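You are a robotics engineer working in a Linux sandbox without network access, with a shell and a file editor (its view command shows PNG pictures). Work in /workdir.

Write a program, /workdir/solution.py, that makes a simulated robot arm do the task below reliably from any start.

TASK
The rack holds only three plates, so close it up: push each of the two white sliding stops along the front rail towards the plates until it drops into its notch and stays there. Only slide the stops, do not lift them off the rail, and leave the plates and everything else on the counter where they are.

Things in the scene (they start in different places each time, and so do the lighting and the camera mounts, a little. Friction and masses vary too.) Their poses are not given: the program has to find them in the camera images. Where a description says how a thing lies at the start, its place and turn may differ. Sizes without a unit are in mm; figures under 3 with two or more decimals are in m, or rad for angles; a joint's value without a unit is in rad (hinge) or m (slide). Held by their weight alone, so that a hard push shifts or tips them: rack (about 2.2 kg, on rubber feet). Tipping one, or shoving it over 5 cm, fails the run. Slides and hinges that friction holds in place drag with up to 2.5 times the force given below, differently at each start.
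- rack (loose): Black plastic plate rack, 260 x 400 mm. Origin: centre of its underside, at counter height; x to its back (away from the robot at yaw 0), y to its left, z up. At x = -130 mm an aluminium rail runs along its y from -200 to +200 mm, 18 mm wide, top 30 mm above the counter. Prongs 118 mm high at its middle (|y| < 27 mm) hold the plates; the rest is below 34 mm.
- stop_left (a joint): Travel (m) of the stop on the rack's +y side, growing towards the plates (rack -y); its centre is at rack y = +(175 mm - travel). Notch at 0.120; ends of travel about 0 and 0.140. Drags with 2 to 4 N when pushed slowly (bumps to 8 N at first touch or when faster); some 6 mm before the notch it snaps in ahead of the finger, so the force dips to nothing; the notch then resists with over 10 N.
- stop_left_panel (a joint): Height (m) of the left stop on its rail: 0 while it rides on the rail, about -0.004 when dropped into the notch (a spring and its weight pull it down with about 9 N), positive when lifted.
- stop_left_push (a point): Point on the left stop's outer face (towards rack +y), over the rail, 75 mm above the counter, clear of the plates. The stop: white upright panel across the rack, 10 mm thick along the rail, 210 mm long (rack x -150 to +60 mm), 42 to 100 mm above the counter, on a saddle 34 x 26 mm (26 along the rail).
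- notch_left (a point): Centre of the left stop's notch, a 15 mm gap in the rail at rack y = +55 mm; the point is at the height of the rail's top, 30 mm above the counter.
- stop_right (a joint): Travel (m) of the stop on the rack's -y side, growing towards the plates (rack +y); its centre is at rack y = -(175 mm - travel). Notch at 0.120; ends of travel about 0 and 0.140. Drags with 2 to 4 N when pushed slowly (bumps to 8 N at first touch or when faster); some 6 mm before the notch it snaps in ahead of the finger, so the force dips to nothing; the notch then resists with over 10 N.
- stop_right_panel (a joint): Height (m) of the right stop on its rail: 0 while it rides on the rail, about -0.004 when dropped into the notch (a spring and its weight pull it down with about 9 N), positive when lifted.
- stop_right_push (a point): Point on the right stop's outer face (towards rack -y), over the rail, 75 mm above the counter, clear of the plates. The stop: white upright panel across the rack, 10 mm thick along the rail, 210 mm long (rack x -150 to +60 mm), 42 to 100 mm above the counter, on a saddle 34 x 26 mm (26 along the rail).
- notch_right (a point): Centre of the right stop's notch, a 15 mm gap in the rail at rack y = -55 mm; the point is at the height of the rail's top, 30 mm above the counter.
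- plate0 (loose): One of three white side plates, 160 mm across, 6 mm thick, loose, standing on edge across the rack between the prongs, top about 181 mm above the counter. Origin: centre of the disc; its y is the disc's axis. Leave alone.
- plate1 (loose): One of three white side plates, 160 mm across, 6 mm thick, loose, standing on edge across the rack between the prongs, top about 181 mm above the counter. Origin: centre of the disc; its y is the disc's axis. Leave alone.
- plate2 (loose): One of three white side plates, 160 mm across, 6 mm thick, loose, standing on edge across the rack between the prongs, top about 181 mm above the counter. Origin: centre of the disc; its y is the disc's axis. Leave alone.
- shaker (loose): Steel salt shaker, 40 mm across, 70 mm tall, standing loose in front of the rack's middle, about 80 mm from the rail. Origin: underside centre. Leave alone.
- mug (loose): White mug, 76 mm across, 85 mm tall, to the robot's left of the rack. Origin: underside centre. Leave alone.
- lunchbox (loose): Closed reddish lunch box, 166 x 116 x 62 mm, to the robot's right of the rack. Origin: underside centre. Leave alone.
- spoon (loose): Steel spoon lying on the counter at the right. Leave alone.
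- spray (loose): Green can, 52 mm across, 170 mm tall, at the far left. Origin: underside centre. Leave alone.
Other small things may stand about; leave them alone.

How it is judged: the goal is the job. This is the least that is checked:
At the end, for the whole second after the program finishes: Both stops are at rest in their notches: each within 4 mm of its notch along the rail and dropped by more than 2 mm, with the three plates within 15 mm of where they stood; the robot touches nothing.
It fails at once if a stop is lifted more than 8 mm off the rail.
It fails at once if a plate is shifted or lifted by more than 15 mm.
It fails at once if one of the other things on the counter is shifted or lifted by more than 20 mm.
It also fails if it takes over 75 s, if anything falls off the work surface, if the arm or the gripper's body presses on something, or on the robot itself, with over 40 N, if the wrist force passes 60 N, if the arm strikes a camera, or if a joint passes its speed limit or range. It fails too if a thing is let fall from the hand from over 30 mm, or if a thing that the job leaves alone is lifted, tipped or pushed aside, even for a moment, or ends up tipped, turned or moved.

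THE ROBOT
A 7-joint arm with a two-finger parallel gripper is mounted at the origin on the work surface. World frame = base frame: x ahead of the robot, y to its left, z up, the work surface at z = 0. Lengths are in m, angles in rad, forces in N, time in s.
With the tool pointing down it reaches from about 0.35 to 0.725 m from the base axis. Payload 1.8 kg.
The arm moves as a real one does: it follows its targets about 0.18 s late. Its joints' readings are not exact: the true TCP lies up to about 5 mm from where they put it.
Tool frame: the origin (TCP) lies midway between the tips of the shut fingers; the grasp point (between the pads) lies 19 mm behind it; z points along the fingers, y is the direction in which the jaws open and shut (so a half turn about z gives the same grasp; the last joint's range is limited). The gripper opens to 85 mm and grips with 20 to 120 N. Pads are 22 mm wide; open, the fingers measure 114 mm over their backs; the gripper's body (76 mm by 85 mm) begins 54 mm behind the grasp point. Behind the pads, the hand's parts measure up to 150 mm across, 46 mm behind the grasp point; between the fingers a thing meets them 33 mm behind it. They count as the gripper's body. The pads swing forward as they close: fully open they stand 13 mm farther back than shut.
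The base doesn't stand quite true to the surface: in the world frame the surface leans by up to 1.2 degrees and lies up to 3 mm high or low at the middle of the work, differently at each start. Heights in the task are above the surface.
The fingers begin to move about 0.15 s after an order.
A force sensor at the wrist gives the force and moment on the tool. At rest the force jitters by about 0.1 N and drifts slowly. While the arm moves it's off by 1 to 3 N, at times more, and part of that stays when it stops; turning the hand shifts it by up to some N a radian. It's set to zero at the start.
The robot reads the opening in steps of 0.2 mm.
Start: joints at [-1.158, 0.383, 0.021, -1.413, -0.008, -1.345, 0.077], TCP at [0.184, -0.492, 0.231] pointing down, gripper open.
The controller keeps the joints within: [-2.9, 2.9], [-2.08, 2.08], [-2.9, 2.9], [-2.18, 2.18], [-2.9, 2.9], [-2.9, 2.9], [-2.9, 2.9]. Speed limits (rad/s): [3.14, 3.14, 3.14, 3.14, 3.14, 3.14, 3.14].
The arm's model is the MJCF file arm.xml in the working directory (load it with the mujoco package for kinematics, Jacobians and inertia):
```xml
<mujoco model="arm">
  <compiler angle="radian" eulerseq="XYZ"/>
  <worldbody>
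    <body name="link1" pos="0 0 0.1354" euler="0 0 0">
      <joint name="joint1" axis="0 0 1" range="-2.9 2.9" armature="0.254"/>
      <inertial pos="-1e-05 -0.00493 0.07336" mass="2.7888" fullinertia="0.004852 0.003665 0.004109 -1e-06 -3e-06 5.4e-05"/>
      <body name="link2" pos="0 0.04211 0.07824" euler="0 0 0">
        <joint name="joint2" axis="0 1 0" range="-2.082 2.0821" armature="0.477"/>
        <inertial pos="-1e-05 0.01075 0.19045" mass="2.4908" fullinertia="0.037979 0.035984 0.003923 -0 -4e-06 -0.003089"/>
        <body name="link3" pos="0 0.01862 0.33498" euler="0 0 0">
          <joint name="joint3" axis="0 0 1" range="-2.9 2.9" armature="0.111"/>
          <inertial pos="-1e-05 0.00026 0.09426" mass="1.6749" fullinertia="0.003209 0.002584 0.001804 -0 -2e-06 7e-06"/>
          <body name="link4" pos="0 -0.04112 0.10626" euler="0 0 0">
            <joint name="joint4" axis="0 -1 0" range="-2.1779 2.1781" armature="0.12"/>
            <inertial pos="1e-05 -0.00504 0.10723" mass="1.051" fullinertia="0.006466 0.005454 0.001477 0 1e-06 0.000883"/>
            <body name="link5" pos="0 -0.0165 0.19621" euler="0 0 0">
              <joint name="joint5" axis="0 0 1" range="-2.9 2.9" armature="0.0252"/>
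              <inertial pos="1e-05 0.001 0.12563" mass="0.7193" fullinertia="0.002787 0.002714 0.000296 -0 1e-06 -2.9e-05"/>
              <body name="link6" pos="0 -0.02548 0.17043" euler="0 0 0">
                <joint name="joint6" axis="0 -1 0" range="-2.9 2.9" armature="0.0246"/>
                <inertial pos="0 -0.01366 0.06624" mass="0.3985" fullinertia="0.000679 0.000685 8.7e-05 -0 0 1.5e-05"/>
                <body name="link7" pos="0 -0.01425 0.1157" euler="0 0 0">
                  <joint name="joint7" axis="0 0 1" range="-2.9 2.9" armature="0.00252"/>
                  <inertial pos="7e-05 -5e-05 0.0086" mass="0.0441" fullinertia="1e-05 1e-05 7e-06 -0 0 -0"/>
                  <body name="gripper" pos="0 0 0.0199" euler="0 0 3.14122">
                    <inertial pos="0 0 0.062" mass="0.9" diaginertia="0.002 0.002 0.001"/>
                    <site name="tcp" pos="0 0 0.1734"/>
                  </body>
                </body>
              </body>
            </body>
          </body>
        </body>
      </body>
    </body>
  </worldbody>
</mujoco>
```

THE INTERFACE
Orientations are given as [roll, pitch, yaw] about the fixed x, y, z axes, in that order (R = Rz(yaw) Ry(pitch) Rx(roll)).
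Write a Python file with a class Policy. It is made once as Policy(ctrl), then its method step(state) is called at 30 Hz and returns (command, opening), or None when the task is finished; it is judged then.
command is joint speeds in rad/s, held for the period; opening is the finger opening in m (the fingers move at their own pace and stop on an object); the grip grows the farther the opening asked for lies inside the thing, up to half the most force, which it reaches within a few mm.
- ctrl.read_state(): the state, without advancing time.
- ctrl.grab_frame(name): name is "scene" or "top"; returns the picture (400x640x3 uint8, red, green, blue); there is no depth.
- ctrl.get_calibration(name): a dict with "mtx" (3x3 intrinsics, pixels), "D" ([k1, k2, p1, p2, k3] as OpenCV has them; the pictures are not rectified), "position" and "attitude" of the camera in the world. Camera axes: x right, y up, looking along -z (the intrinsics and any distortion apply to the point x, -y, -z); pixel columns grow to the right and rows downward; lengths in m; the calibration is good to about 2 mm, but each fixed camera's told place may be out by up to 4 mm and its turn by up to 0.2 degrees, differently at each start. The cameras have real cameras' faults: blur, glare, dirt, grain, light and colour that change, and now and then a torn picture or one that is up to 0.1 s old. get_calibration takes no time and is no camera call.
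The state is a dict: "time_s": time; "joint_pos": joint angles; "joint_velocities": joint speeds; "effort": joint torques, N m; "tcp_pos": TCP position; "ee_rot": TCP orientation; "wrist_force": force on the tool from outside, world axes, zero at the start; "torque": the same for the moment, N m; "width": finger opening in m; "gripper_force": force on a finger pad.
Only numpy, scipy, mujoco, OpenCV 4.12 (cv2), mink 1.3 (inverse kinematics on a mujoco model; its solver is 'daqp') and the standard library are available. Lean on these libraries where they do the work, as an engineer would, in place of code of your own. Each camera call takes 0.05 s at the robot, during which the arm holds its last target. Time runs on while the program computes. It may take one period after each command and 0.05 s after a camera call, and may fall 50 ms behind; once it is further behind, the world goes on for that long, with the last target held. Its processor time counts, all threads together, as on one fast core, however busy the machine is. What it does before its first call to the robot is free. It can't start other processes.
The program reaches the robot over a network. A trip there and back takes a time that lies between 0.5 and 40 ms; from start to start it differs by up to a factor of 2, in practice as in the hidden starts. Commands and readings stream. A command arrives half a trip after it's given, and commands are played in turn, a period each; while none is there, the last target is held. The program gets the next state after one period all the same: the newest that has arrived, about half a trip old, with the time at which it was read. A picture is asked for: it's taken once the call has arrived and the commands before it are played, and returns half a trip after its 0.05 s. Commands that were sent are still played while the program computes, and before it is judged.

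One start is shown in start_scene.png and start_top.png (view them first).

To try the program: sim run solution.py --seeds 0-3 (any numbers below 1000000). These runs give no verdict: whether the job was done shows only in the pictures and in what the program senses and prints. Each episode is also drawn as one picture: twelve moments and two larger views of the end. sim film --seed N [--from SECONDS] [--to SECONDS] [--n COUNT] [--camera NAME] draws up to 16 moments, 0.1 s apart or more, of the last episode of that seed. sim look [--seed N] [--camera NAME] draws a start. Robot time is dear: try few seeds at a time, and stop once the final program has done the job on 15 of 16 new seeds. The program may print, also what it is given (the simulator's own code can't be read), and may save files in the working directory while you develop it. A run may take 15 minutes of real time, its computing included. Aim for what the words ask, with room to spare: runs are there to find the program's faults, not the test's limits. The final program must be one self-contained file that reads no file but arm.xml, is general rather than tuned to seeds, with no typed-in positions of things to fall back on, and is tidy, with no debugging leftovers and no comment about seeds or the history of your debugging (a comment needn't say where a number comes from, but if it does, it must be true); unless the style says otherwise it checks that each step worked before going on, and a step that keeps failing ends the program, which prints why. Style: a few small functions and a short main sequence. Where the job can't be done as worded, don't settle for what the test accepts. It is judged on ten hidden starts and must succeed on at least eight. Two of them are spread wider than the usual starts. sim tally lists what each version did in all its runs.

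View /workdir/start_scene.png

View /workdir/start_top.png

```bash
cd /workdir; ls -la; sim --help; nproc
```

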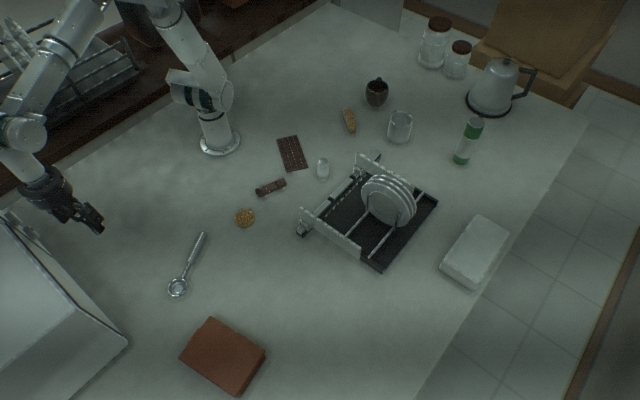

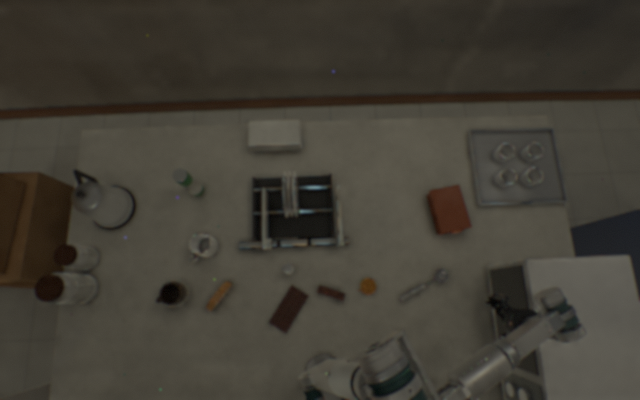

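```text
total 600
drwxr-xr-x  3 agent agent   4096 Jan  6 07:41 .
drwxr-xr-x 23 root  root    4096 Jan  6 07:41 ..
-rw-r--r--  1 agent agent   2390 Jan  1  1970 arm.xml
drwxr-xr-x  2 agent agent   4096 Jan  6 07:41 pics
-rw-r--r--  1 agent agent 330432 Jan  1  1970 start_scene.png
-rw-r--r--  1 agent agent 263245 Jan  1  1970 start_top.png
usage: sim [-h] {run,look,film,tally} ...

positional arguments:
  {run,look,film,tally}

options:
  -h, --help            show this help message and exit
4
```

```bash
cd /workdir; sim run --help; sim look --help; sim film --help; mkdir -p data; cat > grab.py <<'E'
import numpy as np, pickle, time, os, glob
class Policy:
    def __init__(s, ctrl):
        s.c=ctrl
        d={'state':ctrl.read_state()}
        for n in ('scene','top'):
            d[n]=[ctrl.grab_frame(n) for _ in range(5)]
            d[n+'_cal']=ctrl.get_calibration(n)
        print(d['state'],d['scene_cal'],d['top_cal'], ctrl.read_state()['time_s'])
        k=len(glob.glob('/workdir/data/*.pkl'))
        pickle.dump(d,open('/workdir/data/g%d.pkl'%time.time_ns(),'wb'))
    def step(s,st): return None
E
sim run grab.py --seeds 0-3; ls data pics
```

```text
usage: sim run [-h] [--seeds SEEDS] [--film] program

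positional arguments:
  program

options:
  -h, --help     show this help message and exit
  --seeds SEEDS
  --film
usage: sim look [-h] [--seed SEED] [--camera CAMERA]

options:
  -h, --help       show this help message and exit
  --seed SEED
  --camera CAMERA
usage: sim film [-h] [--seed SEED] [--from START] [--to STOP] [--n N]
                [--camera CAMERA]

options:
  -h, --help       show this help message and exit
  --seed SEED
  --from START
  --to STOP
  --n N
  --camera CAMERA
seed 0: ran (1.87 s)
  peaks (forces smoothed over 0.04 s; joint_speed as a share of its limit): {'wrist_N': 0.26, 'joint_speed': 0.01}
  printed:
    {'time_s': 0.0, 'joint_pos': array([-1.15497773,  0.3833198 ,  0.02587101, -1.41369735, -0.00163548,
           -1.34757968,  0.07638094]), 'joint_velocities': array([-0.00553516, -0.00204023, -0.00565977, -0.00094503, -0.00999948,
           -0.00083124,  0.0003689 ]), 'effort': array([ -0.42880314, -22.09583797,  -0.93832242,  10.81562788,
            -0.41189849,   0.02496959,   0.03076591]), 'tcp_pos': array([ 0.18886891, -0.4889854 ,  0.2308006 ]), 'ee_rot': array([-3.13375401,  0.00349009, -1.20660527]), 'wrist_force': array([0., 0., 0.]), 'torque': array([-0.00178398, -0.00115394, -0.00268339]), 'gripper_force': 0.0, 'width': 0.085329} {'mtx': array([[386.35,   0.  , 326.08],
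           [  0.  , 385.81, 208.81],
           [  0.  ,   0.  ,   1.  ]]), 'D': array([0., 0., 0., 0., 0.]), 'position': array([ 0.84880701, -0.50434687,  1.00891566]), 'attitude': array([ 0.57757435, -0.0065768 ,  0.64027298])} {'mtx': array([[332.28571429,   0.        , 325.78571429],
           [  0.        , 332.28571429, 220.64285714],
           [  0.        ,   0.        ,   1.        ]]), 'D': array([-0.0284,  0.    ,  0.    ,  0.    ,  0.    ]), 'position': array([ 0.28510958, -0.03989923,  1.20908983]), 'attitude': array([ 0.19321214,  0.00921597, -1.57666633])} 0.575
seed 1: ran (1.92 s)
  peaks (forces smoothed over 0.04 s; joint_speed as a share of its limit): {'wrist_N': 0.46, 'joint_speed': 0.02}
  printed:
    {'time_s': 0.0, 'joint_pos': array([-1.16020373e+00,  3.88942164e-01,  2.56806403e-02, -1.41730782e+00,
           -1.23261034e-03, -1.34701603e+00,  7.70198203e-02]), 'joint_velocities': array([ 0.01017318, -0.00667632,  0.0101078 ,  0.00542509,  0.00944041,
            0.00393552,  0.00040502]), 'effort': array([  0.32472236, -17.19762641,  -0.67487561,   7.39630263,
            -0.33863547,   0.10231715,   0.03024764]), 'tcp_pos': array([ 0.18585146, -0.48887772,  0.2265697 ]), 'ee_rot': array([-3.1339632 ,  0.01217459, -1.21270988]), 'wrist_force': array([0., 0., 0.]), 'torque': array([ 0.00264799, -0.00605849,  0.00179246]), 'gripper_force': 0.0, 'width': 0.085329} {'mtx': array([[386.35,   0.  , 326.08],
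           [  0.  , 385.81, 208.81],
           [  0.  ,   0.  ,   1.  ]]), 'D': array([0., 0., 0., 0., 0.]), 'position': array([ 0.86647593, -0.51401925,  0.96968864]), 'attitude': array([0.61493609, 0.00888716, 0.61976671])} {'mtx': array([[332.28571429,   0.        , 325.78571429],
           [  0.        , 332.28571429, 220.64285714],
           [  0.        ,   0.        ,   1.        ]]), 'D': array([-0.0284,  0.    ,  0.    ,  0.    ,  0.    ]), 'position': array([ 0.29005336, -0.01527197,  1.23263329]), 'attitude': array([ 0.18497757,  0.0061138 , -1.61272375])} 0.6167
seed 2: ran (1.93 s)
  peaks (forces smoothed over 0.04 s; joint_speed as a share of its limit): {'wrist_N': 0.32, 'joint_speed': 0.02}
  printed:
    {'time_s': 0.0, 'joint_pos': array([-1.15483423e+00,  3.83403128e-01,  2.59335076e-02, -1.41727932e+00,
           -9.67943048e-04, -1.34751658e+00,  7.92995384e-02]), 'joint_velocities': array([ 0.01239454, -0.00031327,  0.00731802, -0.00228667, -0.016185  ,
           -0.00207776,  0.00030693]), 'effort': array([-5.44756527e-01, -2.22219812e+01, -1.04209571e+00,  7.40038328e+00,
           -3.98409236e-01,  2.16779662e-02, -5.32610642e-03]), 'tcp_pos': array([ 0.18857034, -0.48760339,  0.22945668]), 'ee_rot': array([-3.13337353,  0.00715779, -1.20943691]), 'wrist_force': array([0., 0., 0.]), 'torque': array([ 0.00066689,  0.0034792 , -0.0018949 ]), 'gripper_force': 0.0, 'width': 0.085329} {'mtx': array([[386.35,   0.  , 326.08],
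           [  0.  , 385.81, 208.81],
           [  0.  ,   0.  ,   1.  ]]), 'D': array([0., 0., 0., 0., 0.]), 'position': array([ 0.86488668, -0.50236856,  0.99353361]), 'attitude': array([0.57300229, 0.00211955, 0.64499693])} {'mtx': array([[332.28571429,   0.        , 325.78571429],
           [  0.        , 332.28571429, 220.64285714],
           [  0.        ,   0.        ,   1.        ]]), 'D': array([-0.0284,  0.    ,  0.    ,  0.    ,  0.    ]), 'position': array([ 0.2750022 , -0.01579962,  1.23100721]), 'attitude': array([ 0.19955241, -0.01468757, -1.55619144])} 0.625
seed 3: ran (1.94 s)
  peaks (forces smoothed over 0.04 s; joint_speed as a share of its limit): {'wrist_N': 0.14, 'joint_speed': 0.01}
  printed:
    {'time_s': 0.0, 'joint_pos': array([-1.15454853,  0.38334859,  0.02615352, -1.41736854,  0.00444365,
           -1.34351903,  0.08067212]), 'joint_velocities': array([-1.41766795e-04,  3.31886214e-04, -1.00225179e-03, -1.12431121e-03,
           -2.19047010e-02, -4.81005365e-04,  5.68459733e-05]), 'effort': array([-7.03094990e-01, -2.23563590e+01, -1.00884288e+00,  7.40173096e+00,
           -3.91554388e-01,  2.02698384e-02,  3.72126698e-02]), 'tcp_pos': array([ 0.19078007, -0.48786804,  0.22925025]), 'ee_rot': array([-3.12773352,  0.00366024, -1.21156653]), 'wrist_force': array([0., 0., 0.]), 'torque': array([-0.00176235, -0.00244999, -0.00374646]), 'gripper_force': 0.0, 'width': 0.085329} {'mtx': array([[386.35,   0.  , 326.08],
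           [  0.  , 385.81, 208.81],
           [  0.  ,   0.  ,   1.  ]]), 'D': array([0., 0., 0., 0., 0.]), 'position': array([ 0.84708963, -0.51019835,  1.00254856]), 'attitude': array([ 0.5654329 , -0.01598097,  0.64582753])} {'mtx': array([[332.28571429,   0.        , 325.78571429],
           [  0.        , 332.28571429, 220.64285714],
           [  0.        ,   0.        ,   1.        ]]), 'D': array([-0.0284,  0.    ,  0.    ,  0.    ,  0.    ]), 'position': array([ 0.26817803, -0.0227152 ,  1.22687258]), 'attitude': array([ 0.18691479,  0.01277081, -1.54755733])} 0.6333
4 run
data:
g1799221504247755328.pkl
g1799221505294039422.pkl
g1799221505326882156.pkl
g1799221505622043694.pkl

pics:
```

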